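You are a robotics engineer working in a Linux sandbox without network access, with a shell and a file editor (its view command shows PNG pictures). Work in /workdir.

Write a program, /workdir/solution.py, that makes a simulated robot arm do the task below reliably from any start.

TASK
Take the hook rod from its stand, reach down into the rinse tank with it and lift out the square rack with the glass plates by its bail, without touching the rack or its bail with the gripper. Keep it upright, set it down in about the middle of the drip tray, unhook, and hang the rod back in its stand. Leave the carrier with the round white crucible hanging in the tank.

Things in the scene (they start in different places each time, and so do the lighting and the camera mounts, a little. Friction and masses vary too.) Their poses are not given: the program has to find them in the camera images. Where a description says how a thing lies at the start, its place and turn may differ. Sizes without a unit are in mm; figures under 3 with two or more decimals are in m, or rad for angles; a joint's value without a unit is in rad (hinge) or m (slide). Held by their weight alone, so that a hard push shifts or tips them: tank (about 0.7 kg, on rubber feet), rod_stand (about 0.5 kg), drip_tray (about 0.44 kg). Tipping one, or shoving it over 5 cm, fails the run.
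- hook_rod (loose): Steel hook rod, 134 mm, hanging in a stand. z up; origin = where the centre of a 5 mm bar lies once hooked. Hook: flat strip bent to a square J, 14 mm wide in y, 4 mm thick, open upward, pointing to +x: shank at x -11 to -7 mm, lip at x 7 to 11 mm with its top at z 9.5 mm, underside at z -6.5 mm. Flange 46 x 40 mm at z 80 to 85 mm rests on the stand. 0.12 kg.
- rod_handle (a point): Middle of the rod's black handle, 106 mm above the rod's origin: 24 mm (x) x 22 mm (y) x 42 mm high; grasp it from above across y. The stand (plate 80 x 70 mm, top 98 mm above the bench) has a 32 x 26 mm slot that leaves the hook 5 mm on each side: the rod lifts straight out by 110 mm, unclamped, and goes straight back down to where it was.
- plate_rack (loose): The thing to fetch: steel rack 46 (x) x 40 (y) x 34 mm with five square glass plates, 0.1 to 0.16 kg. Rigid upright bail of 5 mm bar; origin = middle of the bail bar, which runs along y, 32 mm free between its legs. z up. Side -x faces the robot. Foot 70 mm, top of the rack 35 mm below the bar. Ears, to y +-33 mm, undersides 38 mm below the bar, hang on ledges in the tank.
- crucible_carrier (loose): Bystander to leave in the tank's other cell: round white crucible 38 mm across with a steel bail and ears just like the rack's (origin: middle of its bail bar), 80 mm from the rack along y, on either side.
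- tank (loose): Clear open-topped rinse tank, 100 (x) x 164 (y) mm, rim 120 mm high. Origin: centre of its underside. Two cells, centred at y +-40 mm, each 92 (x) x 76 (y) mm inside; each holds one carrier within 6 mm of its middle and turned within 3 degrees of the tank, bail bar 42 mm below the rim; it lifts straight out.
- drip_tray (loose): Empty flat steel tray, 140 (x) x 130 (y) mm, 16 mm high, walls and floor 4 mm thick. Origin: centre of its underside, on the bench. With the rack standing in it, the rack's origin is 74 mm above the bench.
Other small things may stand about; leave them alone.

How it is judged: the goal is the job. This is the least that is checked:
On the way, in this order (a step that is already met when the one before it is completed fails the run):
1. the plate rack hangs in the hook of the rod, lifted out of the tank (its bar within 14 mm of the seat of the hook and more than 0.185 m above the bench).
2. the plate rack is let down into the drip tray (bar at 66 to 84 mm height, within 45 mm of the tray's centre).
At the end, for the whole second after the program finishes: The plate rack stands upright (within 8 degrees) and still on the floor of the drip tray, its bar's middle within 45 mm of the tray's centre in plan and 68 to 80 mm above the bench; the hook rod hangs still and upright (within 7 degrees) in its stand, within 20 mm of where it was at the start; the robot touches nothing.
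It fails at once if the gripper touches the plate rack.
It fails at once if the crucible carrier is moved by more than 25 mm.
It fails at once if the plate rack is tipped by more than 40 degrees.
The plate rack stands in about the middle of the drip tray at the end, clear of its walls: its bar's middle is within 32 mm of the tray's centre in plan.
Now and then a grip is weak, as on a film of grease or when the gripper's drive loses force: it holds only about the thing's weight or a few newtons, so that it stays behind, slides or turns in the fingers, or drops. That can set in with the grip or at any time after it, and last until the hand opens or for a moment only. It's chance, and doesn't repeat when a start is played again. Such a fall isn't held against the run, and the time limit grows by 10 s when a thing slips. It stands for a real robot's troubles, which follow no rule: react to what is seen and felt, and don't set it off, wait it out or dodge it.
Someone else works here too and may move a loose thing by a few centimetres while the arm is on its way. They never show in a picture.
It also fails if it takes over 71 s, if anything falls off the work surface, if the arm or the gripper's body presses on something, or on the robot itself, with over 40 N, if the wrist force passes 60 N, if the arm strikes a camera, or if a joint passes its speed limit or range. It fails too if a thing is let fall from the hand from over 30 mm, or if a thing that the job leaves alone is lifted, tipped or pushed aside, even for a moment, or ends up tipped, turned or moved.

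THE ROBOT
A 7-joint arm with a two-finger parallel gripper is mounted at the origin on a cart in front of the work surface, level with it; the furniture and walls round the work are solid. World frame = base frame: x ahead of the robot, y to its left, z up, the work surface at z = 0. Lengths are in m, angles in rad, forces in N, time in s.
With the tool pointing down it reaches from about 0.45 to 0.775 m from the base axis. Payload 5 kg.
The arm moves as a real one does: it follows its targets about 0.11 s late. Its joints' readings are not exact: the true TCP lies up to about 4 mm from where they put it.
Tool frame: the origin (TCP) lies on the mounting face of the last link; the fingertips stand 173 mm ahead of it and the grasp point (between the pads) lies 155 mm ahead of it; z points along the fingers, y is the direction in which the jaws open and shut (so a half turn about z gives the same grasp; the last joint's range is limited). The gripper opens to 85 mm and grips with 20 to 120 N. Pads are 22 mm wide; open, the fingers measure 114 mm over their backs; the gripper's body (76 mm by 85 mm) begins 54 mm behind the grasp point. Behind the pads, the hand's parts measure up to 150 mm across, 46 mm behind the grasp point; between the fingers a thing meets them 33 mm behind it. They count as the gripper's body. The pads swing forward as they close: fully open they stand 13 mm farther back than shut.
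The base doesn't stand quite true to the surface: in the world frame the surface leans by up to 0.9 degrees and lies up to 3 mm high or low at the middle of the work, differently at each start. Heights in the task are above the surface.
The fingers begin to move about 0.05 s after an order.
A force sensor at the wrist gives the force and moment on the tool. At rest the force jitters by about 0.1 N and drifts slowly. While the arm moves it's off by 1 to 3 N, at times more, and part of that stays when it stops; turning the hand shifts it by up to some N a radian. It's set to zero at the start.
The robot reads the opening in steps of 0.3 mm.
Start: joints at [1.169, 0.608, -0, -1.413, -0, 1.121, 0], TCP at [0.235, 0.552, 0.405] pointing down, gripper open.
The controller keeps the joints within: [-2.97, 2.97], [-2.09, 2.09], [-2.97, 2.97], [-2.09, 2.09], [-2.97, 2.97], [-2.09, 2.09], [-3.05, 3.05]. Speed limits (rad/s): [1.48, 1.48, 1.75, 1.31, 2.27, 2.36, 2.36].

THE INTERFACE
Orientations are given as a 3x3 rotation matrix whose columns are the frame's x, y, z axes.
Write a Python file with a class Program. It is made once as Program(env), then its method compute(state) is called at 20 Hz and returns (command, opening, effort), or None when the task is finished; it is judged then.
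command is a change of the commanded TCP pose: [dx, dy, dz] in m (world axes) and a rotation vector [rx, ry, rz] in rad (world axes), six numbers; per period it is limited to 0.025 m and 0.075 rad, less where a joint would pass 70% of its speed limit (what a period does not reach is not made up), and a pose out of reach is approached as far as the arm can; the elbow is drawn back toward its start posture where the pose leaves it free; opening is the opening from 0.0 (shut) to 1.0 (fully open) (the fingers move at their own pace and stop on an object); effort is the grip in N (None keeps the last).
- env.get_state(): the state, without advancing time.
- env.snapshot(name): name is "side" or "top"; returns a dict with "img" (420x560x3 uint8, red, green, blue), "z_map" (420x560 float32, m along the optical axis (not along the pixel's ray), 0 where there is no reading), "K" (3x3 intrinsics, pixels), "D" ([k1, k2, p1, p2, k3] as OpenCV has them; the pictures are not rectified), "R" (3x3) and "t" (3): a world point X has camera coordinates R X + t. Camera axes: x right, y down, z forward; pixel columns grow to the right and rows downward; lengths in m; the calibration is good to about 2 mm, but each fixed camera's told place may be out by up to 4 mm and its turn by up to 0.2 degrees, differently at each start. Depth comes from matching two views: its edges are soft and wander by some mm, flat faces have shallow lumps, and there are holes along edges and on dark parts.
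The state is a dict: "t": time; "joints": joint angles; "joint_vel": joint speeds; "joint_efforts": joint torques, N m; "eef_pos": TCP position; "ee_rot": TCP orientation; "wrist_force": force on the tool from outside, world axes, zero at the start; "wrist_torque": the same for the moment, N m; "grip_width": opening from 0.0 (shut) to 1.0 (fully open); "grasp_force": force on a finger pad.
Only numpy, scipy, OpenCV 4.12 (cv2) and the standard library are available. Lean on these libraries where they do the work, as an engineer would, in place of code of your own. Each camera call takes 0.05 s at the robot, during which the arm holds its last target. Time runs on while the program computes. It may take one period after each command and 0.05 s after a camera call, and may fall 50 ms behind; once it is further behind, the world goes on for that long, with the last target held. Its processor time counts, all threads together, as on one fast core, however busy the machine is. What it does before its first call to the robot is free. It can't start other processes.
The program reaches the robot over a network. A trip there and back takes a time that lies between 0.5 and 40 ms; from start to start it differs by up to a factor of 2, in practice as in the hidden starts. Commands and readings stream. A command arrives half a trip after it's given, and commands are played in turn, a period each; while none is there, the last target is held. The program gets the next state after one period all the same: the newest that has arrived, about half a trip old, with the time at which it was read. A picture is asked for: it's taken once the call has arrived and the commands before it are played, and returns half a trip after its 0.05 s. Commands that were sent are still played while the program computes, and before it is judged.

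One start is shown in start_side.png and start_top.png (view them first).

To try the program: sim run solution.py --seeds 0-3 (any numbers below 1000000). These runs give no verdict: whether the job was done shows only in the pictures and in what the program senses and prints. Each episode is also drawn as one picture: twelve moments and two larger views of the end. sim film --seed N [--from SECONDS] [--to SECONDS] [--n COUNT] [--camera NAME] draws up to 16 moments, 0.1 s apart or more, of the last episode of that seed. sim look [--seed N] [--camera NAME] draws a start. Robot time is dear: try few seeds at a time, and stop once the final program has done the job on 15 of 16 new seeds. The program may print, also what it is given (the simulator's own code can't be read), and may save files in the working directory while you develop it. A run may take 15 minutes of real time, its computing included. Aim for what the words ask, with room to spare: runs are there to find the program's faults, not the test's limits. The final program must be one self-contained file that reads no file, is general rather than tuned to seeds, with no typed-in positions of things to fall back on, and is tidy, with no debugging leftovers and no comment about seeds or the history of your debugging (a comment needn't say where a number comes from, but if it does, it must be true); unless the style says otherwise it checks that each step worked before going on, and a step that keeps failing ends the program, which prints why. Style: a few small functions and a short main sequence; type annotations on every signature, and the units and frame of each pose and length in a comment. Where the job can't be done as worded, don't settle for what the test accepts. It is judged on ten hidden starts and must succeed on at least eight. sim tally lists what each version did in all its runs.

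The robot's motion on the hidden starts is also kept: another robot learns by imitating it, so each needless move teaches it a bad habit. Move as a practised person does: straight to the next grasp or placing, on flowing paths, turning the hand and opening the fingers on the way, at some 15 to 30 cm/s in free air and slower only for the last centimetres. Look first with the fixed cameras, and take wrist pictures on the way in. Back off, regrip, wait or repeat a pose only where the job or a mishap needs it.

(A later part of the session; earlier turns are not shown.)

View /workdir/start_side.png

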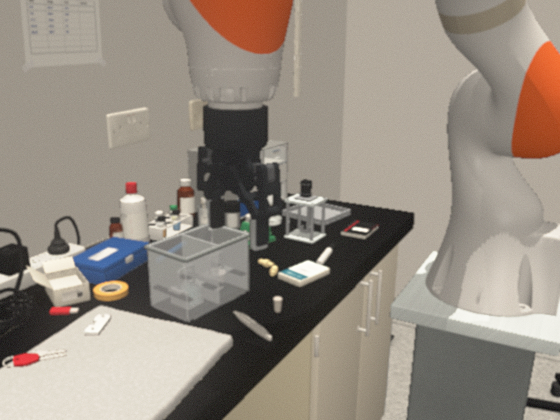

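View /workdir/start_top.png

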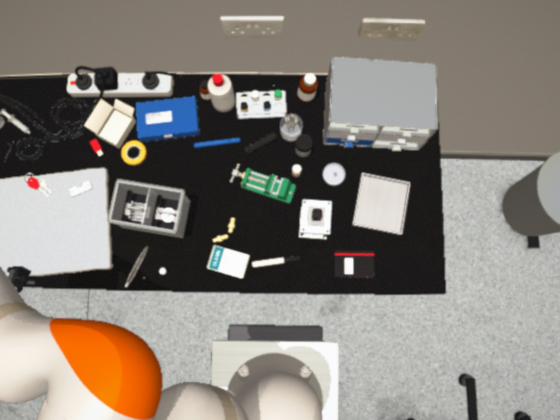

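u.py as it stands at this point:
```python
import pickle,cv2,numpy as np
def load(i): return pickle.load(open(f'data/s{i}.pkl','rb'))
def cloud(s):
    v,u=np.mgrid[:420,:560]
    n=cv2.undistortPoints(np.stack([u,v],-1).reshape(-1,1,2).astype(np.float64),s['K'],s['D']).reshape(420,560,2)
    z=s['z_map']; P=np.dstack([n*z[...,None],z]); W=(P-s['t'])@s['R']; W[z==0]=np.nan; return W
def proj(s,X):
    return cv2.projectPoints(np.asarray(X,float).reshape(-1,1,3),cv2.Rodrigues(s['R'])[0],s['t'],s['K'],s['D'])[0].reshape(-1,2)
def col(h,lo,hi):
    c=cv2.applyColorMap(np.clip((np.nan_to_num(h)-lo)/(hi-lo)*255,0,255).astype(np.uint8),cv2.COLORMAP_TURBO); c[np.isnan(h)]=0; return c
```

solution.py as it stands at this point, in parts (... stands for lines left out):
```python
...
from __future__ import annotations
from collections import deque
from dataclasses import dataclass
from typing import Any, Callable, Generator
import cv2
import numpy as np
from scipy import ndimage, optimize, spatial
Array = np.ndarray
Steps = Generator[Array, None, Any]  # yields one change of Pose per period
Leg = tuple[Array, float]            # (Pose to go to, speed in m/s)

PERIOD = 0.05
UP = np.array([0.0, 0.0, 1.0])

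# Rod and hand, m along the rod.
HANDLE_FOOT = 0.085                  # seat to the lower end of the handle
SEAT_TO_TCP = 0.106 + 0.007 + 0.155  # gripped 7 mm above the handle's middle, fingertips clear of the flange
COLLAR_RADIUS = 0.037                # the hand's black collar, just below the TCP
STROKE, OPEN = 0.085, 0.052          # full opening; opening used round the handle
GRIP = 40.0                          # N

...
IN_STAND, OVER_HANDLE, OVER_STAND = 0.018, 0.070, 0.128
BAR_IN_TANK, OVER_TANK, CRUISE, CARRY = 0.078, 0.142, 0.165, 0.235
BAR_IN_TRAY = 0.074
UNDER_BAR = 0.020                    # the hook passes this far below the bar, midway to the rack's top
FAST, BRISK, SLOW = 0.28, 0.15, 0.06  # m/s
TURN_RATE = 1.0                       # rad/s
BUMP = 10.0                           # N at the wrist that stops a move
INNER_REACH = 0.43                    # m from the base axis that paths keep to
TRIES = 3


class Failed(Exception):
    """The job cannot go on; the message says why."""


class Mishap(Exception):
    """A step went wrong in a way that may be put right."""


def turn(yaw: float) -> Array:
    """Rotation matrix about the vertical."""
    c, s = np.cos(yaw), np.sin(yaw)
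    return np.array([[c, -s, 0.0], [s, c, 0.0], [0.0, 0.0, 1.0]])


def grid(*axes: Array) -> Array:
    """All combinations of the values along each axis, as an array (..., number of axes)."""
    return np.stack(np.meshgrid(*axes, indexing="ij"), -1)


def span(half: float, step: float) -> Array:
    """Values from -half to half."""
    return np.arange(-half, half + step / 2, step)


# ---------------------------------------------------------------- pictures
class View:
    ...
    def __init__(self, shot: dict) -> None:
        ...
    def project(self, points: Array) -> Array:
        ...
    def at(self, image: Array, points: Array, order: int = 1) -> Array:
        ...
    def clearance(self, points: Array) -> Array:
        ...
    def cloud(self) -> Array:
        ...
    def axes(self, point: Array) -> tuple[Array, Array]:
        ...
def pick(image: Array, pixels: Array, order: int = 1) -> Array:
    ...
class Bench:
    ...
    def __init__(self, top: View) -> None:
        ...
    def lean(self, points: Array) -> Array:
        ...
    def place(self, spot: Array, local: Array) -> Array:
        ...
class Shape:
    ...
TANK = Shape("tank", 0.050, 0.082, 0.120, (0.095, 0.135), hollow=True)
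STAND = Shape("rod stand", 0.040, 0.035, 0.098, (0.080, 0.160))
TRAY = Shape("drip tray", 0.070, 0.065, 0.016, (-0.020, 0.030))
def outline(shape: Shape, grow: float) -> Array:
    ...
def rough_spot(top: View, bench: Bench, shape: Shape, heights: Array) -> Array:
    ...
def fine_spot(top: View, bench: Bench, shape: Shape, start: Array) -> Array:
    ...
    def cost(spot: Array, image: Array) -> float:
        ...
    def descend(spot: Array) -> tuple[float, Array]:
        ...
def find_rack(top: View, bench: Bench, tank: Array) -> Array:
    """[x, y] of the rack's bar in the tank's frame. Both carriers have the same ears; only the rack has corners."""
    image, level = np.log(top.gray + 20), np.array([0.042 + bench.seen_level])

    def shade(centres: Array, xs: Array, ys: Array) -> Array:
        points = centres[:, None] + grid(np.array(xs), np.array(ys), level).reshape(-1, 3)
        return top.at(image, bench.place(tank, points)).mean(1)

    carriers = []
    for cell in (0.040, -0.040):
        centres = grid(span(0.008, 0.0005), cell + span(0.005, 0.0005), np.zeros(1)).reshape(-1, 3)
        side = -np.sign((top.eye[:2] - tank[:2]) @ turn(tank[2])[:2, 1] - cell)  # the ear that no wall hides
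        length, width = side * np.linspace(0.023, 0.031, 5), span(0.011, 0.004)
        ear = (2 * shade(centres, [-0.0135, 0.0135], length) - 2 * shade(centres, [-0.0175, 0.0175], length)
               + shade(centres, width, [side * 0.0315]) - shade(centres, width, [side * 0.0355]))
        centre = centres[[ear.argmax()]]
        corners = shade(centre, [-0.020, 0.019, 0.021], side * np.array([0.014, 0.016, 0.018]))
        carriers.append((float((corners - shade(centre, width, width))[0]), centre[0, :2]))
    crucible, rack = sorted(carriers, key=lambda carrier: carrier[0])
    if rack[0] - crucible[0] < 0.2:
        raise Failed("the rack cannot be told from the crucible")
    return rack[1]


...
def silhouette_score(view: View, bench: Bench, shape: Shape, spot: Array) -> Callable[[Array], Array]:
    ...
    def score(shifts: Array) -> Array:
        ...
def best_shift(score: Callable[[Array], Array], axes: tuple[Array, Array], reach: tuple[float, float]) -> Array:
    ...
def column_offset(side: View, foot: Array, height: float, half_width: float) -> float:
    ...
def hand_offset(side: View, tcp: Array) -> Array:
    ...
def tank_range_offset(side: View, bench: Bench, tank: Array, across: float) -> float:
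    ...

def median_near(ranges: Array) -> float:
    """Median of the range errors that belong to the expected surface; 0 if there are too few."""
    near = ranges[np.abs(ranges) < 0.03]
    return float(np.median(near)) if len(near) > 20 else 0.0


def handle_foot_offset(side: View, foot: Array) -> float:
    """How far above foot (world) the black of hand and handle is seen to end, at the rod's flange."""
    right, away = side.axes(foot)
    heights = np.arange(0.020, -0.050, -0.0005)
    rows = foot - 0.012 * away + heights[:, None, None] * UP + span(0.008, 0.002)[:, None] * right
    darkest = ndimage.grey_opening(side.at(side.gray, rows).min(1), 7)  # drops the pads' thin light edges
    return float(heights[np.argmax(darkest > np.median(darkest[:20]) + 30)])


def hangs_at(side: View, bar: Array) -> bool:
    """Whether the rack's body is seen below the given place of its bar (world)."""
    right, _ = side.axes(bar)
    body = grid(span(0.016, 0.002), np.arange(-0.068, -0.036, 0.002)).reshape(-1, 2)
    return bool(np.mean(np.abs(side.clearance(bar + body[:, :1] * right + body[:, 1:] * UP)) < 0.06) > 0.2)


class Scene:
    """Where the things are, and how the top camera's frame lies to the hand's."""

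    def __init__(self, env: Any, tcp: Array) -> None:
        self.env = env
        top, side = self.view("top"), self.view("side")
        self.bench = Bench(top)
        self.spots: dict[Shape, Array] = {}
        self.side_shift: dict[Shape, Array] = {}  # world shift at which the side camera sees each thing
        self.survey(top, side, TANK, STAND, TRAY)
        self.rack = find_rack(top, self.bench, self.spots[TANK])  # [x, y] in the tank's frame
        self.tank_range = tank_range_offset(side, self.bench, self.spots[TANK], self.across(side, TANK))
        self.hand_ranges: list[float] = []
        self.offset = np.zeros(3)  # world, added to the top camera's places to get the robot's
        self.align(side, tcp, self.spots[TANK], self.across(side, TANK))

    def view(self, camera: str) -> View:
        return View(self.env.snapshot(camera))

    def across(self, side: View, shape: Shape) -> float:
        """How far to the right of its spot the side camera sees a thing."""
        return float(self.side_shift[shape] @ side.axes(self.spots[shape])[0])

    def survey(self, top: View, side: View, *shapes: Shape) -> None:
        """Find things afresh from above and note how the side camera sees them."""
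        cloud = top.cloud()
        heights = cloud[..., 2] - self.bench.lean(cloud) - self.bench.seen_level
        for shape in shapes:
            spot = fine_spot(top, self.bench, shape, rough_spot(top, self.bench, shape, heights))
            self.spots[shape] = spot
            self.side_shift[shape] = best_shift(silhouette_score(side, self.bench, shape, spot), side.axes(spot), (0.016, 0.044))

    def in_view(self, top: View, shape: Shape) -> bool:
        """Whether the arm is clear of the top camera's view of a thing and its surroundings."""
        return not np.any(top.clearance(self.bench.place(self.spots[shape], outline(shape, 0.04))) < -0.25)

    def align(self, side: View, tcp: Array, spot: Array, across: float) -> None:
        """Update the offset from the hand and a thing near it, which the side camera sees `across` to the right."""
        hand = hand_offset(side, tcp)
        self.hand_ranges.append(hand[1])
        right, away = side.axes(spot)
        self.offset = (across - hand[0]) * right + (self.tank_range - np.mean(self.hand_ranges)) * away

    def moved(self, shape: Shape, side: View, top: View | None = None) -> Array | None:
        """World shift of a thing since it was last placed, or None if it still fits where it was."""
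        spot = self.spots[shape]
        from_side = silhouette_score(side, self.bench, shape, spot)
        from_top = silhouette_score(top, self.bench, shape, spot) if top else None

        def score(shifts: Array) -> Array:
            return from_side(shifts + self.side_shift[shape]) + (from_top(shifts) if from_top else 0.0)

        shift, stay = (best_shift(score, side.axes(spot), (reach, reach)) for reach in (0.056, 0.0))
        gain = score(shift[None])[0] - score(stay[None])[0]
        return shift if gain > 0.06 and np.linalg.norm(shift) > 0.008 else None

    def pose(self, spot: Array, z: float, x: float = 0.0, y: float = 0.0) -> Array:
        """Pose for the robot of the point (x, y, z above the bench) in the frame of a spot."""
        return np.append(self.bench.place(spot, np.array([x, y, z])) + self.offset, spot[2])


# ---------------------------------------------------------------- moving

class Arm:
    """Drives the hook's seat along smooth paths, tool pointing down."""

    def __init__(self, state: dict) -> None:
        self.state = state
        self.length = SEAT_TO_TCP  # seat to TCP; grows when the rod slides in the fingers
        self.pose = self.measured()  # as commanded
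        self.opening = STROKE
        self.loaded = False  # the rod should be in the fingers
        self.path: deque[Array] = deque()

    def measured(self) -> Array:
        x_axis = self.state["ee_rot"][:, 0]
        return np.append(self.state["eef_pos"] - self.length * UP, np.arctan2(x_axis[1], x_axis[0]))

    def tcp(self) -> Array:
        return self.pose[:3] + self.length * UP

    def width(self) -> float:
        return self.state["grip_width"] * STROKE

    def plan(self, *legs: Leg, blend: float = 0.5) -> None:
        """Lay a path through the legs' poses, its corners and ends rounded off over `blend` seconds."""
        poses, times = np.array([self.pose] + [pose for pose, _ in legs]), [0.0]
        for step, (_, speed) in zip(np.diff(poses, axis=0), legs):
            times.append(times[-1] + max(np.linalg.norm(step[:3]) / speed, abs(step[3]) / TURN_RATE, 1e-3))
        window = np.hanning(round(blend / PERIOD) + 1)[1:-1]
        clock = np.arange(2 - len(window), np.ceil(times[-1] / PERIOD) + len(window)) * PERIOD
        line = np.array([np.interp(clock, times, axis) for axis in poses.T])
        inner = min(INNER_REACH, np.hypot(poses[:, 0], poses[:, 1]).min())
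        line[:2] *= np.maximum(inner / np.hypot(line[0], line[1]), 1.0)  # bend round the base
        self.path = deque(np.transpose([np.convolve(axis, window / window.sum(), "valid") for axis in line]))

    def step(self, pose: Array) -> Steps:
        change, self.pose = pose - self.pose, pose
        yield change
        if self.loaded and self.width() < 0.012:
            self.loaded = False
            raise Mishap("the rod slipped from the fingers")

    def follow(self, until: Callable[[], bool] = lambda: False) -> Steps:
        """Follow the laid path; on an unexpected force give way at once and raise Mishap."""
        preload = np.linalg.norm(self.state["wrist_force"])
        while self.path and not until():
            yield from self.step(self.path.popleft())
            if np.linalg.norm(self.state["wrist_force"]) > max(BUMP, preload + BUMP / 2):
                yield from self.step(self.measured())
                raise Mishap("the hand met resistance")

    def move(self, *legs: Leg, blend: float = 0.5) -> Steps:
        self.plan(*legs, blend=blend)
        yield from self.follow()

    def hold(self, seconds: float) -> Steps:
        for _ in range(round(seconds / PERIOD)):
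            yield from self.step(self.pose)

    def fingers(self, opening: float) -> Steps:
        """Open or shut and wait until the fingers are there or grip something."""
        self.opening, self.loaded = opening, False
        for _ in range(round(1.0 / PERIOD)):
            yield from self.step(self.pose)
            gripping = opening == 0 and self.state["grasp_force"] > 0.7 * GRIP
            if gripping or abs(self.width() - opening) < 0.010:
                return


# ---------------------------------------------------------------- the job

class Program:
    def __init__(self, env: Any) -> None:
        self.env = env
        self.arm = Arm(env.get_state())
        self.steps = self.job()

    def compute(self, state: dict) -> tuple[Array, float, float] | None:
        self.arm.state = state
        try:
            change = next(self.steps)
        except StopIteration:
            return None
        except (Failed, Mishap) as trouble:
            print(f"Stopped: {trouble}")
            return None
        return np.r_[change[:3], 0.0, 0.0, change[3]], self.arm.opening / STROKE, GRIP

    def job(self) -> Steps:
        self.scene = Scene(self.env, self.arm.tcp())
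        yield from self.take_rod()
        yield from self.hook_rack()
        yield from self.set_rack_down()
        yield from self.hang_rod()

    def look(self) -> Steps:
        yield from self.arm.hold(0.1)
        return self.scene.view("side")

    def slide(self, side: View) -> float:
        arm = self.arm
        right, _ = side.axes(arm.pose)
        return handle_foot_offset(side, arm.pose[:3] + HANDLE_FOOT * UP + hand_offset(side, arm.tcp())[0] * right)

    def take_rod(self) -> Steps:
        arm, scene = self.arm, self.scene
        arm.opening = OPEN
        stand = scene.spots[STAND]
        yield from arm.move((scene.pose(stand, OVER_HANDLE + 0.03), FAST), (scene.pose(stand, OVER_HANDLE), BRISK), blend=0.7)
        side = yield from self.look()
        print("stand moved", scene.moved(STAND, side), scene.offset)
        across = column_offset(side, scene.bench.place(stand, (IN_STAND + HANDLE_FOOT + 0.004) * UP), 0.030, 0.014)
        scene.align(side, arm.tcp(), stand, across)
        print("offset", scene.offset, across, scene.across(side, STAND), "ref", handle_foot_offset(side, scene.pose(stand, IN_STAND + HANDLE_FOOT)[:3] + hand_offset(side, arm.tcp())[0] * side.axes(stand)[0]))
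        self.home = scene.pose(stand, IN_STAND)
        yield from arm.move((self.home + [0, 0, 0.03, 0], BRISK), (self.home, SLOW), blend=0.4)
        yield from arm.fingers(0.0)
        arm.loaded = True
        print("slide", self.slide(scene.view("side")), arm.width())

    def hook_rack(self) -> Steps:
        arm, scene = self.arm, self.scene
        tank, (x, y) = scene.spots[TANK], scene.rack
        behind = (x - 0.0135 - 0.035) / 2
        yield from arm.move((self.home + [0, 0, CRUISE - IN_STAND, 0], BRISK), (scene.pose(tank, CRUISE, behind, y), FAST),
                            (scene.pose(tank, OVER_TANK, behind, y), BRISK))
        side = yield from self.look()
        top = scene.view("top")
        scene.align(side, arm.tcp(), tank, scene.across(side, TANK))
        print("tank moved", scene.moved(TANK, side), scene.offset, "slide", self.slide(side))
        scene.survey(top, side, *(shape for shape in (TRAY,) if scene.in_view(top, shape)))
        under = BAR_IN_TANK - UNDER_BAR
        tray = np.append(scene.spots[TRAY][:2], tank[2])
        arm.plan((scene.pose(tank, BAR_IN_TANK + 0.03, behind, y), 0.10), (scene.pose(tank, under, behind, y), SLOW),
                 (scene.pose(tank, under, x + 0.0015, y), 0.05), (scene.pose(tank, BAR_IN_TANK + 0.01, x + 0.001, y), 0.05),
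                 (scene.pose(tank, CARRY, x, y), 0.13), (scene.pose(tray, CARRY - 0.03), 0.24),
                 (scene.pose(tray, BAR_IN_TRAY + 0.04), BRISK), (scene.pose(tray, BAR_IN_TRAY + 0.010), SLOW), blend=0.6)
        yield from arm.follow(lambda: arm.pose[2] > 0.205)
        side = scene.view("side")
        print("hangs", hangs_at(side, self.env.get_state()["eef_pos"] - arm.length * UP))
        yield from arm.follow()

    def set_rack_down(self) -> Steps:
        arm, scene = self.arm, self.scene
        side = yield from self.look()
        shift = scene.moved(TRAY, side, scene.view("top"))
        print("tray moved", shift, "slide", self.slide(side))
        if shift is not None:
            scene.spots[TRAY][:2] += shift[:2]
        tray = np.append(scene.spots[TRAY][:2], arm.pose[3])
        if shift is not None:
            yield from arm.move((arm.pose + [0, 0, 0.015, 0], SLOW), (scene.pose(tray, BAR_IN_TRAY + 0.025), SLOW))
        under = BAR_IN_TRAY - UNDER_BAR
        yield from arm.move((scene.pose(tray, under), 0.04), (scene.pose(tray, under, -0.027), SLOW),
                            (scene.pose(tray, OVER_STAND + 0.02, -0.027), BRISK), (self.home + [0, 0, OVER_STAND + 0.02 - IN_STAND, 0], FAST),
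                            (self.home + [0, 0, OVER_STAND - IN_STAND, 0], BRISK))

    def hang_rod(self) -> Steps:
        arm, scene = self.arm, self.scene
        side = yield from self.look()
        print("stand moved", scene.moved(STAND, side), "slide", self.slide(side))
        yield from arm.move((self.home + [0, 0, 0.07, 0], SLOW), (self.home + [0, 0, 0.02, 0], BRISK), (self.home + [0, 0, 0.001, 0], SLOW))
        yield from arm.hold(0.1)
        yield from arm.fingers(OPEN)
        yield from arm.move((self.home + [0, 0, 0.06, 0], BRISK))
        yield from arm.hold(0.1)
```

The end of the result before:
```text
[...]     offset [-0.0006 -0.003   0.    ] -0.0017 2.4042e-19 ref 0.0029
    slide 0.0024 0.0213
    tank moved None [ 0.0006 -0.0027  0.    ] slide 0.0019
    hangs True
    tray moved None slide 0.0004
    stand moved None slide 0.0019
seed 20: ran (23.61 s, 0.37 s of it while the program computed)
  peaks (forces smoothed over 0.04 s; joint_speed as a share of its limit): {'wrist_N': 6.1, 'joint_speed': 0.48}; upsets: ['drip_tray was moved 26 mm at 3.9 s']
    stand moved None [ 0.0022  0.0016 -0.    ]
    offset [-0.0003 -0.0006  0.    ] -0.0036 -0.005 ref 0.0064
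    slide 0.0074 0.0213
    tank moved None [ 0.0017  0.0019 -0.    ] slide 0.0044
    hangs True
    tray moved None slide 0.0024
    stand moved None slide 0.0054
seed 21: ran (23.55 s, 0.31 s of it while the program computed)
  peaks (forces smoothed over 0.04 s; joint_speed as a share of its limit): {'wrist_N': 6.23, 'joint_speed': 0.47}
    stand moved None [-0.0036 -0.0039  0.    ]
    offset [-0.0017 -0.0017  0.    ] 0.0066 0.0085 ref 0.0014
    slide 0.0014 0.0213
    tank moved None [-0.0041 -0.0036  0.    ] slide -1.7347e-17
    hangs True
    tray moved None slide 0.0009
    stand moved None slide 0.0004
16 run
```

```bash
cd /workdir; cat > a4.py <<'E'
from u import *
import solution as S
np.set_printoptions(precision=1,suppress=True,linewidth=220)
class E:
    def __init__(s,sh): s.d={n:d for n,st,d in sh[:2]}
    def snapshot(s,n): return s.d[n]
trig={8:15.2,9:15.7,13:4.1,16:2.9,18:14.8,20:3.9}
for i in range(4,22):
    log,sh=pickle.load(open(f'data/d{i}.pkl','rb')); sc=S.Scene(E(sh),log[0][0]['eef_pos'])
    F=np.array([s['wrist_force'] for s,c in log]); t=np.array([s['t'] for s,c in log]); P=np.array([s['eef_pos'] for s,c in log])
    n=np.linalg.norm(F,axis=1); tg=sh[3][1]['t']; m=abs(t-tg)>.3; k=np.argmax(n*m)
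    print(i,'peak',F[n.argmax()],round(t[n.argmax()]-tg,2),'other',F[k],round(t[k],1),np.round([st['t'] for _,st,_ in sh],1))
    if i in trig:
        d=P[np.argmin(abs(t-trig[i]))]-[*sc.spots[S.TRAY][:2],.155]; print('   trig',d*1e3,np.linalg.norm(d)*1e3)
    if i==18:
        v=np.linalg.norm(np.diff(P,axis=0),axis=1)/np.diff(t); im=np.full((400,1500,3),255,np.uint8)
        for y,c in((v*1000,(0,0,0)),(P[1:,2]*1000-200,(255,0,0)),(F[1:,2]*15+300,(0,0,255))): cv2.polylines(im,[np.c_[t[1:]*58,400-y].astype(np.int32)],False,c)
        cv2.imwrite('pics/z.png',im)
E
python3 a4.py; ls -t pics | head -20; sim film --seed 18 --from 13.5 --to 21 --n 12
```

View /workdir/pics/z.png

```text
4 peak [-0.2  1.3  5.8] -0.07 other [-0.1  1.4 -4.7] 11.6 [ 0.1  0.1  3.7  5.   7.8  7.9 11.5 15.1 15.2 18.4 21.4 21.5]
5 peak [0.5 0.1 8.1] -0.06 other [ 0.2  1.  -3.8] 13.2 [ 0.1  0.1  3.7  5.   7.9  8.  11.7 16.  16.  19.6 22.6 22.7]
6 peak [ 0.8 -2.4 -3.5] 8.2 other [ 0.8 -2.4 -3.5] 13.3 [ 0.1  0.1  3.8  5.1  8.3  8.3 12.  16.2 16.2 19.5 22.5 22.6]
7 peak [-0.7 -0.4 -4.1] 6.74 other [-0.7 -0.4 -4.1] 11.5 [ 0.1  0.1  3.4  4.8  7.7  7.8 11.4 15.1 15.2 18.9 22.  22.1]
8 peak [-0.1  2.7 -3.9] 9.92 other [-0.1  2.7 -3.9] 14.8 [ 0.1  0.1  3.6  4.9  7.7  7.8 11.5 15.7 15.8 20.6 23.7 23.8]
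   trig [  0.2   0.5 207.6] 207.56355029883068
9 peak [-0.3 -0.6  6.6] -0.07 other [-1.4  0.6 -5. ] 12.2 [ 0.1  0.1  3.8  5.1  8.3  8.4 12.  16.2 16.2 20.8 23.9 23.9]
   trig [ -7.6  -0.6 208. ] 208.09126608047433
10 peak [-0.7 -0.1  5.1] -0.06 other [ 0.9  1.2 -4.5] 12.0 [ 0.1  0.1  3.8  5.1  8.3  8.3 11.9 16.  16.1 19.5 22.6 22.6]
11 peak [-0.4  0.6  5.1] -0.07 other [-0.5  0.1 -4.3] 12.7 [ 0.1  0.1  4.2  5.5  8.9  9.  12.6 17.  17.  20.1 23.1 23.2]
12 peak [0.3 0.4 5.6] -0.07 other [ 0.2 -0.5 -3.5] 15.0 [ 0.1  0.1  3.9  5.2  8.2  8.3 12.  16.  16.1 19.4 22.4 22.5]
13 peak [0.4 1.1 4.8] -0.07 other [ 2.5  0.1 -3.7] 14.6 [ 0.1  0.1  3.6  4.9  7.7  7.8 11.4 15.4 15.5 18.9 22.  22. ]
   trig [-53.7 229.5 156.6] 282.9376594924981
14 peak [-0.9  0.2  5.1] -0.06 other [ 0.6  1.2 -3.8] 11.6 [ 0.1  0.1  3.5  4.8  7.7  7.8 11.5 15.7 15.8 19.4 22.4 22.5]
15 peak [-1.1 -0.8 11.2] -0.07 other [ 1.  -0.4 -4.2] 13.7 [ 0.1  0.1  3.7  5.   8.1  8.2 11.8 16.3 16.3 19.9 22.9 23. ]
16 peak [-1.  -0.3  6.2] -0.07 other [-0.6  2.3 -4.7] 11.3 [ 0.1  0.1  3.6  4.9  7.5  7.6 11.2 14.5 14.6 17.6 20.7 20.8]
   trig [-54.7 183.5 214.5] 287.51711981610583
17 peak [-0.8 -0.   9.9] -0.07 other [ 0.7  0.7 -3.8] 11.9 [ 0.1  0.1  3.8  5.1  8.1  8.2 11.8 16.3 16.4 19.9 22.9 23. ]
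18 peak [0.1 0.2 6.1] -0.06 other [ 2.3 -3.6 -0.2] 19.6 [ 0.1  0.1  3.7  5.   7.9  8.  11.6 15.6 15.7 20.7 23.7 23.8]
   trig [ -1.9   0.2 235.3] 235.30302795965562
19 peak [-0.4  0.1  7.6] -0.07 other [ 0.4 -0.3 -4.3] 12.2 [ 0.1  0.1  4.   5.3  8.4  8.4 12.1 16.2 16.3 19.5 22.5 22.6]
20 peak [ 1.  -0.2  7.2] -0.06 other [ 2.7 -0.4 -3.4] 14.0 [ 0.1  0.1  3.8  5.1  8.1  8.1 11.8 15.8 15.9 19.2 22.2 22.3]
   trig [-61.3 224.  183.5] 295.9480620276164
21 peak [-0.4 -0.1  5.9] -0.06 other [ 0.6  0.1 -3.7] 10.9 [ 0.1  0.1  4.   5.3  8.2  8.3 12.  15.9 16.  19.1 22.2 22.2]
z.png
film_76_21.png
film_76_20.png
film_76_19.png
film_76_18.png
film_76_17.png
film_76_16.png
film_76_15.png
film_76_14.png
film_76_13.png
film_76_12.png
film_76_11.png
film_76_10.png
film_76_9.png
film_76_8.png
film_76_7.png
film_76_6.png
film_60_5.png
film_60_4.png
film_58_15.png
picture: /workdir/pics/part_0_18.png
```

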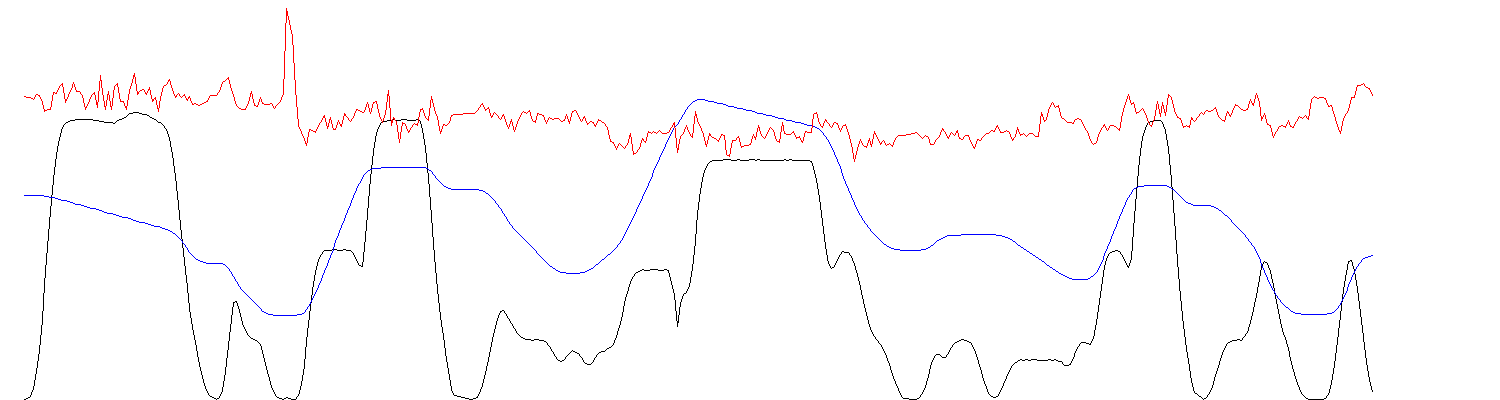

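```bash
cd /workdir; python3 - <<'E'
s=open('solution.py').read()
def rep(a,b):
    global s
    assert s.count(a)==1,a
    s=s.replace(a,b)
rep(s[s.index('# Rod and hand'):s.index('class Failed')],'''# Rod and hand, m.
HANDLE_FOOT = 0.085                  # seat to the lower end of the handle
SEAT_TO_TCP = 0.106 + 0.007 + 0.155  # gripped 7 mm above the handle's middle, fingertips clear of the flange
COLLAR_RADIUS = 0.037                # the hand's black collar just below the TCP, as the pictures show it
STROKE, OPEN = 0.085, 0.052          # full opening; opening used round the handle
INNER_REACH = 0.43                   # paths keep this far from the base axis where they can

# Heights of the hook's seat above the bench, m.
IN_STAND, OVER_HANDLE, OVER_STAND = 0.018, 0.070, 0.128
BAR_IN_TANK, OVER_TANK, CRUISE, CARRY = 0.078, 0.142, 0.165, 0.235
BAR_IN_TRAY, OVER_TRAY = 0.074, 0.084
UNDER_BAR = 0.020  # the hook passes this far below the bar, midway to the rack's top

FAST, BRISK, SLOW = 0.28, 0.15, 0.06  # m/s
TURN_RATE = 1.0                       # rad/s
GRIP, FIRM_GRIP = 25.0, 80.0          # N; the light grip yields in a bump, the firm one answers a slide
BUMP = 10.0                           # N at the wrist that stops a move
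TRIES = 3


''')
rep('''    """A step went wrong in a way that may be put right."""
''','''    """A step went wrong in a way that may be put right."""


class Bumped(Mishap):
    """The hand or the rod ran into something."""


class Slid(Mishap):
    """The rod has slid in the fingers and needs a new grip."""


class Lost(Mishap):
    """The rod is not in the fingers."""
''')
rep('''def handle_foot_offset(''','''def handle_foot_offset(''')
rep('''np.abs(side.clearance(bar + body[:, :1] * right + body[:, 1:] * UP)) < 0.06) > 0.2)
''','''np.abs(side.clearance(bar + body[:, :1] * right + body[:, 1:] * UP)) < 0.05) > 0.2)


def handle_at(side: View, foot: Array) -> bool:
    """Whether something black, and not just a dark background, stands on foot (world)."""
    right, _ = side.axes(foot)
    face = grid(span(0.004, 0.002), np.arange(0.014, 0.029, 0.002)).reshape(-1, 2)
    points = foot + face[:, :1] * right + face[:, 1:] * UP
    return bool(np.median(side.at(side.gray, points)) < 75 and np.mean(side.clearance(points) > 0.15) < 0.5)
''')
rep("span(0.008, 0.0005), cell","span(0.012, 0.0005), cell")
s=s[:s.index('class Scene:')]+'''class Scene:
    """Where the things are, and how the top camera's frame lies to the hand's."""

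    def __init__(self, env: Any, tcp: Array) -> None:
        self.env = env
        top, side = self.view("top"), self.view("side")
        self.bench = Bench(top)
        self.spots: dict[Shape, Array] = {}
        self.side_shift: dict[Shape, Array] = {}  # world shift at which the side camera sees each thing
        self.rack = np.zeros(2)                   # [x, y] of the bar in the tank's frame
        self.survey(top, side, TANK, STAND, TRAY)
        self.tank_range = tank_range_offset(side, self.bench, self.spots[TANK], self.across(side, TANK))
        self.hand_ranges: list[float] = []
        self.offset = np.zeros(3)                 # world; added to the top camera's places to get the robot's
        self.align(side, tcp, TANK)

    def view(self, camera: str) -> View:
        return View(self.env.snapshot(camera))

    def pose(self, spot: Array, z: float, x: float = 0.0, y: float = 0.0) -> Array:
        """Pose for the robot of the point (x, y, z above the bench) in the frame of a spot."""
        return np.append(self.bench.place(spot, np.array([x, y, z])) + self.offset, spot[2])

    def survey(self, top: View, side: View, *shapes: Shape) -> None:
        """Find things afresh from above and note how the side camera sees them."""
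        cloud = top.cloud()
        heights = cloud[..., 2] - self.bench.lean(cloud) - self.bench.seen_level
        for shape in shapes:
            spot = self.spots[shape] = fine_spot(top, self.bench, shape, rough_spot(top, self.bench, shape, heights))
            score = silhouette_score(side, self.bench, shape, spot)
            self.side_shift[shape] = best_shift(score, side.axes(spot), (0.016, 0.044))
        if TANK in shapes:
            self.rack = find_rack(top, self.bench, self.spots[TANK])

    def in_view(self, top: View, shape: Shape) -> bool:
        """Whether the arm is clear of the top camera's view of a thing and its surroundings."""
        return not np.any(top.clearance(self.bench.place(self.spots[shape], outline(shape, 0.04))) < -0.25)

    def across(self, side: View, shape: Shape) -> float:
        """How far to the right of its spot the side camera sees a thing; the stand is judged by the rod's handle."""
        if shape is STAND:
            foot = self.bench.place(self.spots[STAND], (IN_STAND + HANDLE_FOOT) * UP)
            return column_offset(side, foot + 0.004 * UP, 0.030, 0.014)
        return float(self.side_shift[shape] @ side.axes(self.spots[shape])[0])

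    def align(self, side: View, tcp: Array, shape: Shape) -> None:
        """Update the offset from a side picture of the resting hand and the thing it is to work on."""
        hand_across, hand_range = hand_offset(side, tcp)
        self.hand_ranges.append(hand_range)
        right, away = side.axes(self.spots[shape])
        self.offset = ((self.across(side, shape) - hand_across) * right
                       + (self.tank_range - np.mean(self.hand_ranges)) * away)

    def moved(self, shape: Shape, side: View, top: View | None = None) -> bool:
        """Whether a thing now fits clearly better somewhere else; its spot follows it there."""
        spot = self.spots[shape]
        from_side = silhouette_score(side, self.bench, shape, spot)
        from_top = silhouette_score(top, self.bench, shape, spot) if top else None

        def score(shifts: Array) -> Array:
            return from_side(shifts + self.side_shift[shape]) + (from_top(shifts) if from_top else 0.0)

        shift, stay = (best_shift(score, side.axes(spot), (reach, reach)) for reach in (0.056, 0.0))
        if np.linalg.norm(shift) < 0.008 or score(shift[None])[0] - score(stay[None])[0] < 0.06:
            return False
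        spot[:2] += shift[:2]
        return True

    def rod_in_stand(self, side: View) -> bool:
        foot = self.bench.place(self.spots[STAND], (IN_STAND + HANDLE_FOOT) * UP)
        return handle_at(side, foot + self.side_shift[STAND])


# ---------------------------------------------------------------- moving

class Arm:
    """Drives the hook's seat along smooth paths, tool pointing down."""

    def __init__(self, state: dict) -> None:
        self.state = state
        self.length = SEAT_TO_TCP    # seat to TCP, m
        self.pose = self.measured()  # as commanded
        self.opening, self.effort = STROKE, GRIP
        self.has_rod = False
        self.path: deque[Array] = deque()

    def measured(self) -> Array:
        """Pose by the joints' readings."""
        x_axis = self.state["ee_rot"][:, 0]
        return np.append(self.state["eef_pos"] - self.length * UP, np.arctan2(x_axis[1], x_axis[0]))

    def width(self) -> float:
        return self.state["grip_width"] * STROKE

    def lengthen(self, by: float) -> None:
        """Take the seat to lie that much farther below the hand, without moving the hand."""
        self.length += by
        self.pose = raised(self.pose, -by)

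    def plan(self, *legs: Leg, blend: float = 0.5) -> None:
        """Lay a path through the legs' poses, its corners and ends rounded off over `blend` seconds."""
        poses, times = np.array([self.pose] + [pose for pose, _ in legs]), [0.0]
        for step, (_, speed) in zip(np.diff(poses, axis=0), legs):
            times.append(times[-1] + max(np.linalg.norm(step[:3]) / speed, abs(step[3]) / TURN_RATE, 1e-3))
        window = np.hanning(round(blend / PERIOD) + 1)[1:-1]
        clock = np.arange(2 - len(window), np.ceil(times[-1] / PERIOD) + len(window)) * PERIOD
        line = np.array([np.interp(clock, times, axis) for axis in poses.T])
        inner = min(INNER_REACH, np.hypot(poses[:, 0], poses[:, 1]).min())
        line[:2] *= np.maximum(inner / np.hypot(line[0], line[1]), 1.0)  # bend round the base
        self.path = deque(np.transpose([np.convolve(axis, window / window.sum(), "valid") for axis in line]))

    def step(self, pose: Array) -> Steps:
        change, self.pose = pose - self.pose, pose
        yield change
        if self.has_rod and self.width() < 0.012:
            self.has_rod = False
            raise Lost("the rod slipped from the fingers")

    def follow(self, until: Callable[[], bool] = lambda: False) -> Steps:
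        """Follow the laid path to its end or until the condition holds; give way at once in a bump."""
        preload = np.linalg.norm(self.state["wrist_force"])
        while self.path and not until():
            yield from self.step(self.path.popleft())
            if np.linalg.norm(self.state["wrist_force"]) > max(BUMP, preload + BUMP / 2):
                yield from self.step(self.measured())
                raise Bumped("the hand met resistance")

    def move(self, *legs: Leg, blend: float = 0.5) -> Steps:
        self.plan(*legs, blend=blend)
        yield from self.follow()

    def settle(self) -> Steps:
        """Let the arm catch up, and write off any motion that it could not make."""
        for count in range(8):
            yield from self.step(self.pose)
            if count and np.linalg.norm(self.measured() - self.pose) < 0.001:
                return
        self.pose = self.measured()

    def fingers(self, opening: float) -> Steps:
        """Open or shut, and wait until the fingers are nearly there or grip something."""
        self.opening, self.effort, self.has_rod = opening, GRIP, False
        for _ in range(round(1.0 / PERIOD)):
            yield from self.step(self.pose)
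            if abs(self.width() - opening) < 0.010 or (opening == 0 and self.state["grasp_force"] > 0.7 * GRIP):
                return


def raised(pose: Array, by: float) -> Array:
    return pose + [0.0, 0.0, by, 0.0]


# ---------------------------------------------------------------- the job

class Job:
    """The steps of the job. Each checks its result and raises Mishap if it should be tried again."""

    def __init__(self, env: Any, arm: Arm) -> None:
        self.env, self.arm = env, arm
        self.scene = Scene(env, arm.state["eef_pos"])
        self.grasp_offset = self.scene.offset  # the scene's offset when the rod was taken
        self.foot_offset = 0.0                 # handle_foot() with the rod where it belongs

    def run(self) -> Steps:
        yield from self.attempt(self.fetch_rack)
        yield from self.attempt(self.set_rack_down)
        yield from self.attempt(self.hang_rod)

    def attempt(self, step: Callable[[], Steps]) -> Steps:
        for _ in range(TRIES):
            try:
                return (yield from step())
            except Mishap as mishap:
                print(f"{step.__name__}: {mishap}")
        raise Failed(f"{step.__name__} failed {TRIES} times")

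    def glance(self) -> View:
        """A side picture, with the arm's state at that moment."""
        side = self.scene.view("side")
        self.arm.state = self.env.get_state()
        return side

    def look(self) -> Steps:
        yield from self.arm.settle()
        return self.glance()

    def look_again(self, shape: Shape) -> Steps:
        """Swing the arm aside so that the top camera sees a thing, and find it afresh."""
        arm, scene = self.arm, self.scene
        above = np.array([*arm.pose[:2], max(arm.pose[2], CRUISE), arm.pose[3]])
        aside = np.append(turn(-0.65 if shape is TANK else 0.65) @ above[:3], above[3])
        yield from arm.move((above, BRISK), (aside, FAST))
        side = yield from self.look()
        scene.survey(scene.view("top"), side, shape)

    def home(self, z: float, x: float = 0.0) -> Array:
        """Pose at z above the bench on the upright line through the rod's place, x ahead in the stand's frame."""
        return self.scene.pose(self.scene.spots[STAND], z, x) + np.append(self.grasp_offset - self.scene.offset, 0.0)

    def handle_foot(self, side: View, seat: Array) -> float:
        """How far above its place the handle's lower end is seen, for a rod with its seat at that Pose."""
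        across = hand_offset(side, self.arm.state["eef_pos"])[0] * side.axes(seat)[0]
        return handle_foot_offset(side, seat[:3] + HANDLE_FOOT * UP + across)

    def rod_slid(self, side: View) -> bool:
        """Whether the rod has slid down in the fingers; if so, allow for it and grip harder."""
        slide = self.foot_offset - self.handle_foot(side, self.arm.measured())
        if slide < 0.006:
            return False
        self.arm.lengthen(slide)
        self.arm.effort = FIRM_GRIP
        return True

    def take_rod(self) -> Steps:
        arm, scene = self.arm, self.scene
        arm.opening, arm.effort = OPEN, GRIP
        arm.lengthen(SEAT_TO_TCP - arm.length)
        hover = self.home(OVER_HANDLE)
        if np.linalg.norm(hover[:2] - arm.pose[:2]) > 0.02:
            yield from arm.move((raised(hover, 0.03), FAST), (hover, BRISK), blend=0.7)
        else:
            yield from arm.move((hover, BRISK))
        side = yield from self.look()
        if scene.moved(STAND, side):
            yield from self.look_again(STAND)
            raise Mishap("the stand had been moved")
        if not scene.rod_in_stand(side):
            raise Failed("the rod is not in its stand")
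        scene.align(side, arm.state["eef_pos"], STAND)
        self.grasp_offset = scene.offset
        self.foot_offset = self.handle_foot(side, self.home(IN_STAND))
        try:
            yield from arm.move((self.home(IN_STAND + 0.03), 0.12), (self.home(IN_STAND), SLOW), blend=0.4)
            yield from arm.fingers(0.0)
            if abs(arm.width() - 0.022) > 0.004 or arm.state["grasp_force"] < 0.5 * GRIP:
                raise Mishap("the fingers have no good grip on the handle")
        except Mishap:
            yield from arm.fingers(OPEN)
            yield from self.look_again(STAND)
            raise
        arm.has_rod = True

    def fetch_rack(self) -> Steps:
        """Take the rod, reach into the tank, hook the bail and lift; ends on the way to the tray."""
        arm = self.arm
        if not arm.has_rod:
            yield from self.attempt(self.take_rod)
        try:
            yield from self.go_to_tank()
            yield from self.hook_and_lift()
        except Lost:
            raise
        except Slid:
            yield from self.leave_tank()
            yield from self.attempt(self.hang_rod)
            raise
        except Mishap:
            yield from self.leave_tank()
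            yield from self.look_again(TANK)
            raise

    def in_tank(self, z: float, hooked: bool) -> Array:
        """Pose at z above the bench: with the bar in the hook, or midway between the bar and the near wall."""
        x, y = self.scene.rack
        lip_at_bar, shank_at_wall = x - 0.0135, -0.035
        return self.scene.pose(self.scene.spots[TANK], z, x + 0.001 if hooked else (lip_at_bar + shank_at_wall) / 2, y)

    def go_to_tank(self) -> Steps:
        arm, scene = self.arm, self.scene
        above = np.array([*arm.pose[:2], max(arm.pose[2], self.home(CRUISE)[2]), arm.pose[3]])
        yield from arm.move((above, BRISK), (self.in_tank(CRUISE, False), FAST), (self.in_tank(OVER_TANK, False), BRISK))
        side = yield from self.look()
        if self.rod_slid(side):
            raise Slid("the rod slid on the way to the tank")
        if scene.moved(TANK, side):
            raise Mishap("the tank had been moved")
        scene.align(side, arm.state["eef_pos"], TANK)
        top = scene.view("top")
        if scene.in_view(top, TRAY):
            scene.survey(top, side, TRAY)

    def hook_and_lift(self) -> Steps:
        arm, under = self.arm, BAR_IN_TANK - UNDER_BAR
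        lifted, clear = self.in_tank(BAR_IN_TANK + 0.016, True), self.in_tank(CARRY - 0.03, True)
        arm.plan((self.in_tank(BAR_IN_TANK + 0.03, False), 0.10), (self.in_tank(under, False), SLOW),
                 (self.in_tank(under, True), 0.05), (raised(lifted, 0.01), 0.05), (self.in_tank(CARRY, True), 0.14),
                 (self.in_tray(CARRY - 0.03), 0.24), (self.in_tray(OVER_TRAY + 0.03), BRISK),
                 (self.in_tray(OVER_TRAY), SLOW), blend=0.6)
        yield from arm.follow(lambda: arm.pose[2] < lifted[2])
        yield from arm.follow(lambda: arm.pose[2] > lifted[2])
        if self.rod_slid(self.glance()):
            raise Slid("the rod slid under the rack's weight")
        yield from arm.follow(lambda: arm.pose[2] > clear[2])
        side = self.glance()
        slid = self.rod_slid(side)
        if not hangs_at(side, arm.measured()[:3]):
            raise Mishap("the rack is not on the hook")
        if slid:
            arm.path.clear()

    def leave_tank(self) -> Steps:
        """Put the rack back if the hook is under its bar, and lift the rod out."""
        arm, under = self.arm, BAR_IN_TANK - UNDER_BAR
        hooked = np.linalg.norm((arm.pose - self.in_tank(0.0, True))[:2]) < 0.012
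        if hooked and arm.pose[2] < OVER_TANK + 0.03:
            yield from arm.move((self.in_tank(under, True), SLOW), (self.in_tank(under, False), SLOW),
                                (self.in_tank(CRUISE, False), BRISK))
        else:
            yield from arm.move((raised(arm.pose, max(CRUISE - arm.pose[2], 0.0)), BRISK))

    def in_tray(self, z: float, x: float = 0.0) -> Array:
        """Pose at z above the bench, x ahead of the tray's middle; the rack keeps the turn it had in the tank."""
        return self.scene.pose(np.append(self.scene.spots[TRAY][:2], self.scene.spots[TANK][2]), z, x)

    def set_rack_down(self) -> Steps:
        """Carry the rack to the tray, stand it there and unhook; ends on the way to the stand."""
        arm, scene, under, back = self.arm, self.scene, BAR_IN_TRAY - UNDER_BAR, -0.027
        try:
            if not arm.path:
                z = CARRY if arm.pose[2] > OVER_TANK else OVER_TRAY
                yield from arm.move((raised(arm.pose, z - arm.pose[2]), BRISK), (self.in_tray(z), BRISK),
                                    (self.in_tray(OVER_TRAY), 0.10), blend=0.6)
            yield from arm.follow()
            side = yield from self.look()
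            self.rod_slid(side)
            if scene.moved(TRAY, side, scene.view("top")):
                arm.plan((self.in_tray(OVER_TRAY), SLOW), (self.in_tray(under), 0.04))
            else:
                arm.plan((self.in_tray(under), 0.04))
            yield from arm.follow()
            side = self.glance()
            if self.rod_slid(side) | scene.moved(TRAY, side, scene.view("top")):
                raise Mishap("the tray or the rod shifted while the rack was let down")
            arm.plan((self.in_tray(under, back), SLOW), (self.in_tray(CRUISE - 0.01, back), BRISK),
                     (self.home(CRUISE - 0.01), FAST), (self.home(OVER_STAND), BRISK))
            yield from arm.follow(lambda: arm.pose[2] > OVER_STAND + 0.005)
            if hangs_at(self.glance(), arm.measured()[:3]):
                raise Mishap("the rack is still on the hook")
        except Lost as lost:
            raise Failed(f"{lost} away from its stand") from lost
        except Mishap:
            arm.path.clear()
            raise

    def hang_rod(self) -> Steps:
        arm, scene = self.arm, self.scene
        try:
            yield from self.insert_rod()
        except Lost:
            print("the rod slipped from the fingers on its way home")
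        except Mishap:
            arm.path.clear()
            raise
        yield from arm.fingers(OPEN)
        arm.lengthen(SEAT_TO_TCP - arm.length)
        yield from arm.move((raised(arm.pose, max(self.home(OVER_HANDLE)[2] - arm.pose[2], 0.0)), BRISK))
        if not scene.rod_in_stand((yield from self.look())):
            raise Failed("the rod is not in its stand")

    def insert_rod(self) -> Steps:
        """Lower the rod into the slot; if it has turned in the fingers, feel for the slot ahead and behind."""
        arm, scene = self.arm, self.scene
        if not arm.path:
            arm.plan((raised(arm.pose, max(CRUISE - arm.pose[2], 0.0)), BRISK), (self.home(CRUISE), FAST),
                     (self.home(OVER_STAND), BRISK))
        yield from arm.follow()
        side = yield from self.look()
        self.rod_slid(side)
        if scene.moved(STAND, side):
            yield from self.look_again(STAND)
            raise Mishap("the stand had been moved")
        for x in (0.0, 0.008, -0.008, 0.016, -0.016):
            drop = 0.001 if arm.length == SEAT_TO_TCP and x == 0 else 0.004  # let go this far above the stand
            try:
                yield from arm.move((self.home(OVER_STAND, x), SLOW), (self.home(OVER_STAND - 0.04, x), SLOW),
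                                    (self.home(IN_STAND + 0.02, x / 3), BRISK), (self.home(IN_STAND + drop, x / 5), SLOW))
                return (yield from arm.settle())
            except Bumped:
                if arm.pose[2] < self.home(IN_STAND + 0.03)[2]:  # the flange has come down on the stand
                    return
                yield from arm.move((raised(arm.pose, 0.02), SLOW))
                self.rod_slid((yield from self.look()))
        raise Failed("the hook does not find the stand's slot")


class Program:
    def __init__(self, env: Any) -> None:
        self.env = env
        self.arm = Arm(env.get_state())
        self.steps = self.work()

    def work(self) -> Steps:
        yield from Job(self.env, self.arm).run()

    def compute(self, state: dict) -> tuple[Array, float, float] | None:
        self.arm.state = state
        try:
            change = next(self.steps)
        except StopIteration:
            return None
        except Failed as reason:
            print(f"Stopped: {reason}")
            return None
        return np.r_[change[:3], 0.0, 0.0, change[3]], self.arm.opening / STROKE, self.arm.effort
'''
open('solution.py','w').write(s)
E
cat > a5.py <<'E'
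from u import *
import solution as S
np.set_printoptions(precision=2,suppress=True,linewidth=220)
class E:
    def __init__(s,sh): s.d={n:d for n,st,d in sh[:2]}
    def snapshot(s,n): return s.d[n]
def gain(sc,shape,side,top=None):
    spot=sc.spots[shape]; a=S.silhouette_score(side,sc.bench,shape,spot); b=S.silhouette_score(top,sc.bench,shape,spot) if top else (lambda x:0)
    score=lambda x:a(x+sc.side_shift[shape])+b(x)
    sh,st=(S.best_shift(score,side.axes(spot),(r,r)) for r in(.056,0))
    G=S.grid(S.span(.056,.002),S.span(.056,.002),np.zeros(1)).reshape(-1,3); G=G[np.linalg.norm(G-sh,axis=1)>.016]
    return np.r_[sh[:2]*1e3,score(sh[None])[0]-score(st[None])[0],score(sh[None])[0]-score(G).max()]
def hs(sc,side):
    foot=sc.bench.place(sc.spots[S.STAND],.103*S.UP)+sc.side_shift[S.STAND]; right,_=side.axes(foot)
    f=S.grid(S.span(.004,.002),np.arange(.014,.029,.002)).reshape(-1,2); p=foot+f[:,:1]*right+f[:,1:]*S.UP
    return np.array([np.median(side.at(side.gray,p)),np.mean(side.clearance(p)>.15)])
for i in range(4,22):
    log,sh=pickle.load(open(f'data/d{i}.pkl','rb')); sc=S.Scene(E(sh),log[0][0]['eef_pos']); V=[S.View(d) for _,_,d in sh]
    if sc.in_view(V[5],S.TRAY): sc.survey(V[5],V[4],S.TRAY)
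    else: print('tray hidden')
    print(i,'stand',gain(sc,S.STAND,V[2]),gain(sc,S.STAND,V[9]),'tank',gain(sc,S.TANK,V[4]),'tray',gain(sc,S.TRAY,V[7],V[8]),'rod',hs(sc,V[2]),hs(sc,V[10]),hs(sc,V[4]))
E
python3 a5.py
```

```text
4 stand [-1.05  2.27  0.    0.29] [-1.05  2.27  0.    0.32] tank [-0.31  0.39  0.    0.2 ] tray [1.8  0.87 0.   0.36] rod [34.86  0.  ] [33.94  0.  ] [121.66   0.88]
5 stand [0.  0.  0.  0.2] [ 0.22 -0.45  0.    0.26] tank [0.  0.  0.  0.3] tray [-0.37  2.03  0.    0.28] rod [21.01  0.  ] [20.18  0.  ] [123.79   0.95]
6 stand [-0.67 -0.9   0.    0.27] [-0.67 -0.9   0.    0.29] tank [0.   0.   0.   0.26] tray [0.94 1.54 0.   0.29] rod [18.52  0.  ] [19.36  0.  ] [131.64   0.5 ]
7 stand [ 0.48 -0.88  0.    0.17] [ 0.48 -0.88  0.    0.19] tank [ 0.3  -0.4   0.    0.25] tray [1.57 1.33 0.   0.17] rod [39.54  0.  ] [39.37  0.  ] [48.81  0.55]
8 stand [ 0.67 -0.23  0.    0.14] [ 0.66 -1.35  0.    0.17] tank [ 0.27 -0.42  0.    0.22] tray [10.38 14.92  0.5   0.36] rod [47.91  0.  ] [48.28  0.  ] [84.88  0.12]
9 stand [0.23 0.67 0.   0.18] [-0.22  0.45  0.    0.17] tank [0.   0.   0.   0.21] tray [-18.61  -8.59   0.55   0.33] rod [44.37  0.  ] [44.81  0.  ] [138.14   0.88]
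10 stand [ 0.84 -1.81  0.    0.15] [ 0.84 -1.81  0.    0.18] tank [0.   0.   0.   0.18] tray [1.87 1.94 0.   0.27] rod [52.16  0.  ] [52.17  0.  ] [151.27   0.97]
11 stand [ 0.19 -1.57  0.    0.11] [ 0.59 -3.59  0.    0.11] tank [0.   0.   0.   0.25] tray [0.76 1.98 0.   0.34] rod [49.63  0.  ] [51.28  0.  ] [127.34   0.85]
12 stand [ 0.9  -0.66  0.    0.29] [ 1.13 -1.11  0.    0.28] tank [0.   0.   0.   0.31] tray [1.37 0.6  0.   0.34] rod [20.37  0.  ] [19.36  0.  ] [125.64   0.88]
13 stand [ 0.46 -0.89  0.    0.13] [ 0.68 -1.34  0.    0.24] tank [ 0.63 -0.78  0.    0.28] tray [0.91 0.4  0.   0.3 ] rod [23.48  0.  ] [24.13  0.  ] [153.17   0.62]
14 stand [-1.79 -0.89  0.    0.22] [-1.34 -2.91  0.    0.21] tank [ 0.6  -0.8   0.    0.31] tray [0.71 0.86 0.   0.21] rod [21.82  0.  ] [21.9  0. ] [99.01  0.35]
15 stand [ 0.21 -0.45  0.    0.22] [ 0.21 -0.45  0.    0.21] tank [0.  0.  0.  0.3] tray [0.71 0.86 0.   0.14] rod [19.7  0. ] [19.06  0.  ] [122.18   0.65]
16 stand [2.17 7.11 0.01 0.13] [2.14 5.99 0.   0.12] tank [0.43 0.26 0.   0.2 ] tray [2.04 1.53 0.   0.25] rod [20.37  0.  ] [20.83  0.  ] [122.02   0.4 ]
17 stand [ 0.7  -1.33  0.    0.2 ] [ 0.93 -1.77  0.    0.2 ] tank [0.  0.  0.  0.3] tray [1.63 1.26 0.   0.24] rod [19.33  0.  ] [20.17  0.  ] [132.08   0.55]
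18 stand [ 0.7  -1.33  0.    0.12] [ 0.7  -1.33  0.    0.19] tank [ 1.72 -2.46  0.    0.29] tray [33.23 17.49  0.61  0.35] rod [21.58  0.  ] [21.15  0.  ] [134.16   0.45]
19 stand [0.  0.  0.  0.2] [ 0.22 -0.45  0.    0.25] tank [ 0.28 -0.42  0.    0.32] tray [ 1.32 -0.5   0.    0.21] rod [19.57  0.  ] [19.36  0.  ] [127.28   0.5 ]
20 stand [ 0.65 -1.35  0.    0.22] [ 0.65 -1.35  0.    0.23] tank [ 0.28 -0.42  0.    0.2 ] tray [ 2.23 -0.1   0.    0.35] rod [23.31  0.  ] [24.09  0.  ] [173.8    0.75]
21 stand [-0.9  -0.43  0.    0.09] [-1.36 -0.64  0.    0.1 ] tank [0.   0.   0.   0.26] tray [ 4.43 -1.26  0.    0.28] rod [24.89  0.  ] [23.38  0.  ] [119.78   0.68]
```

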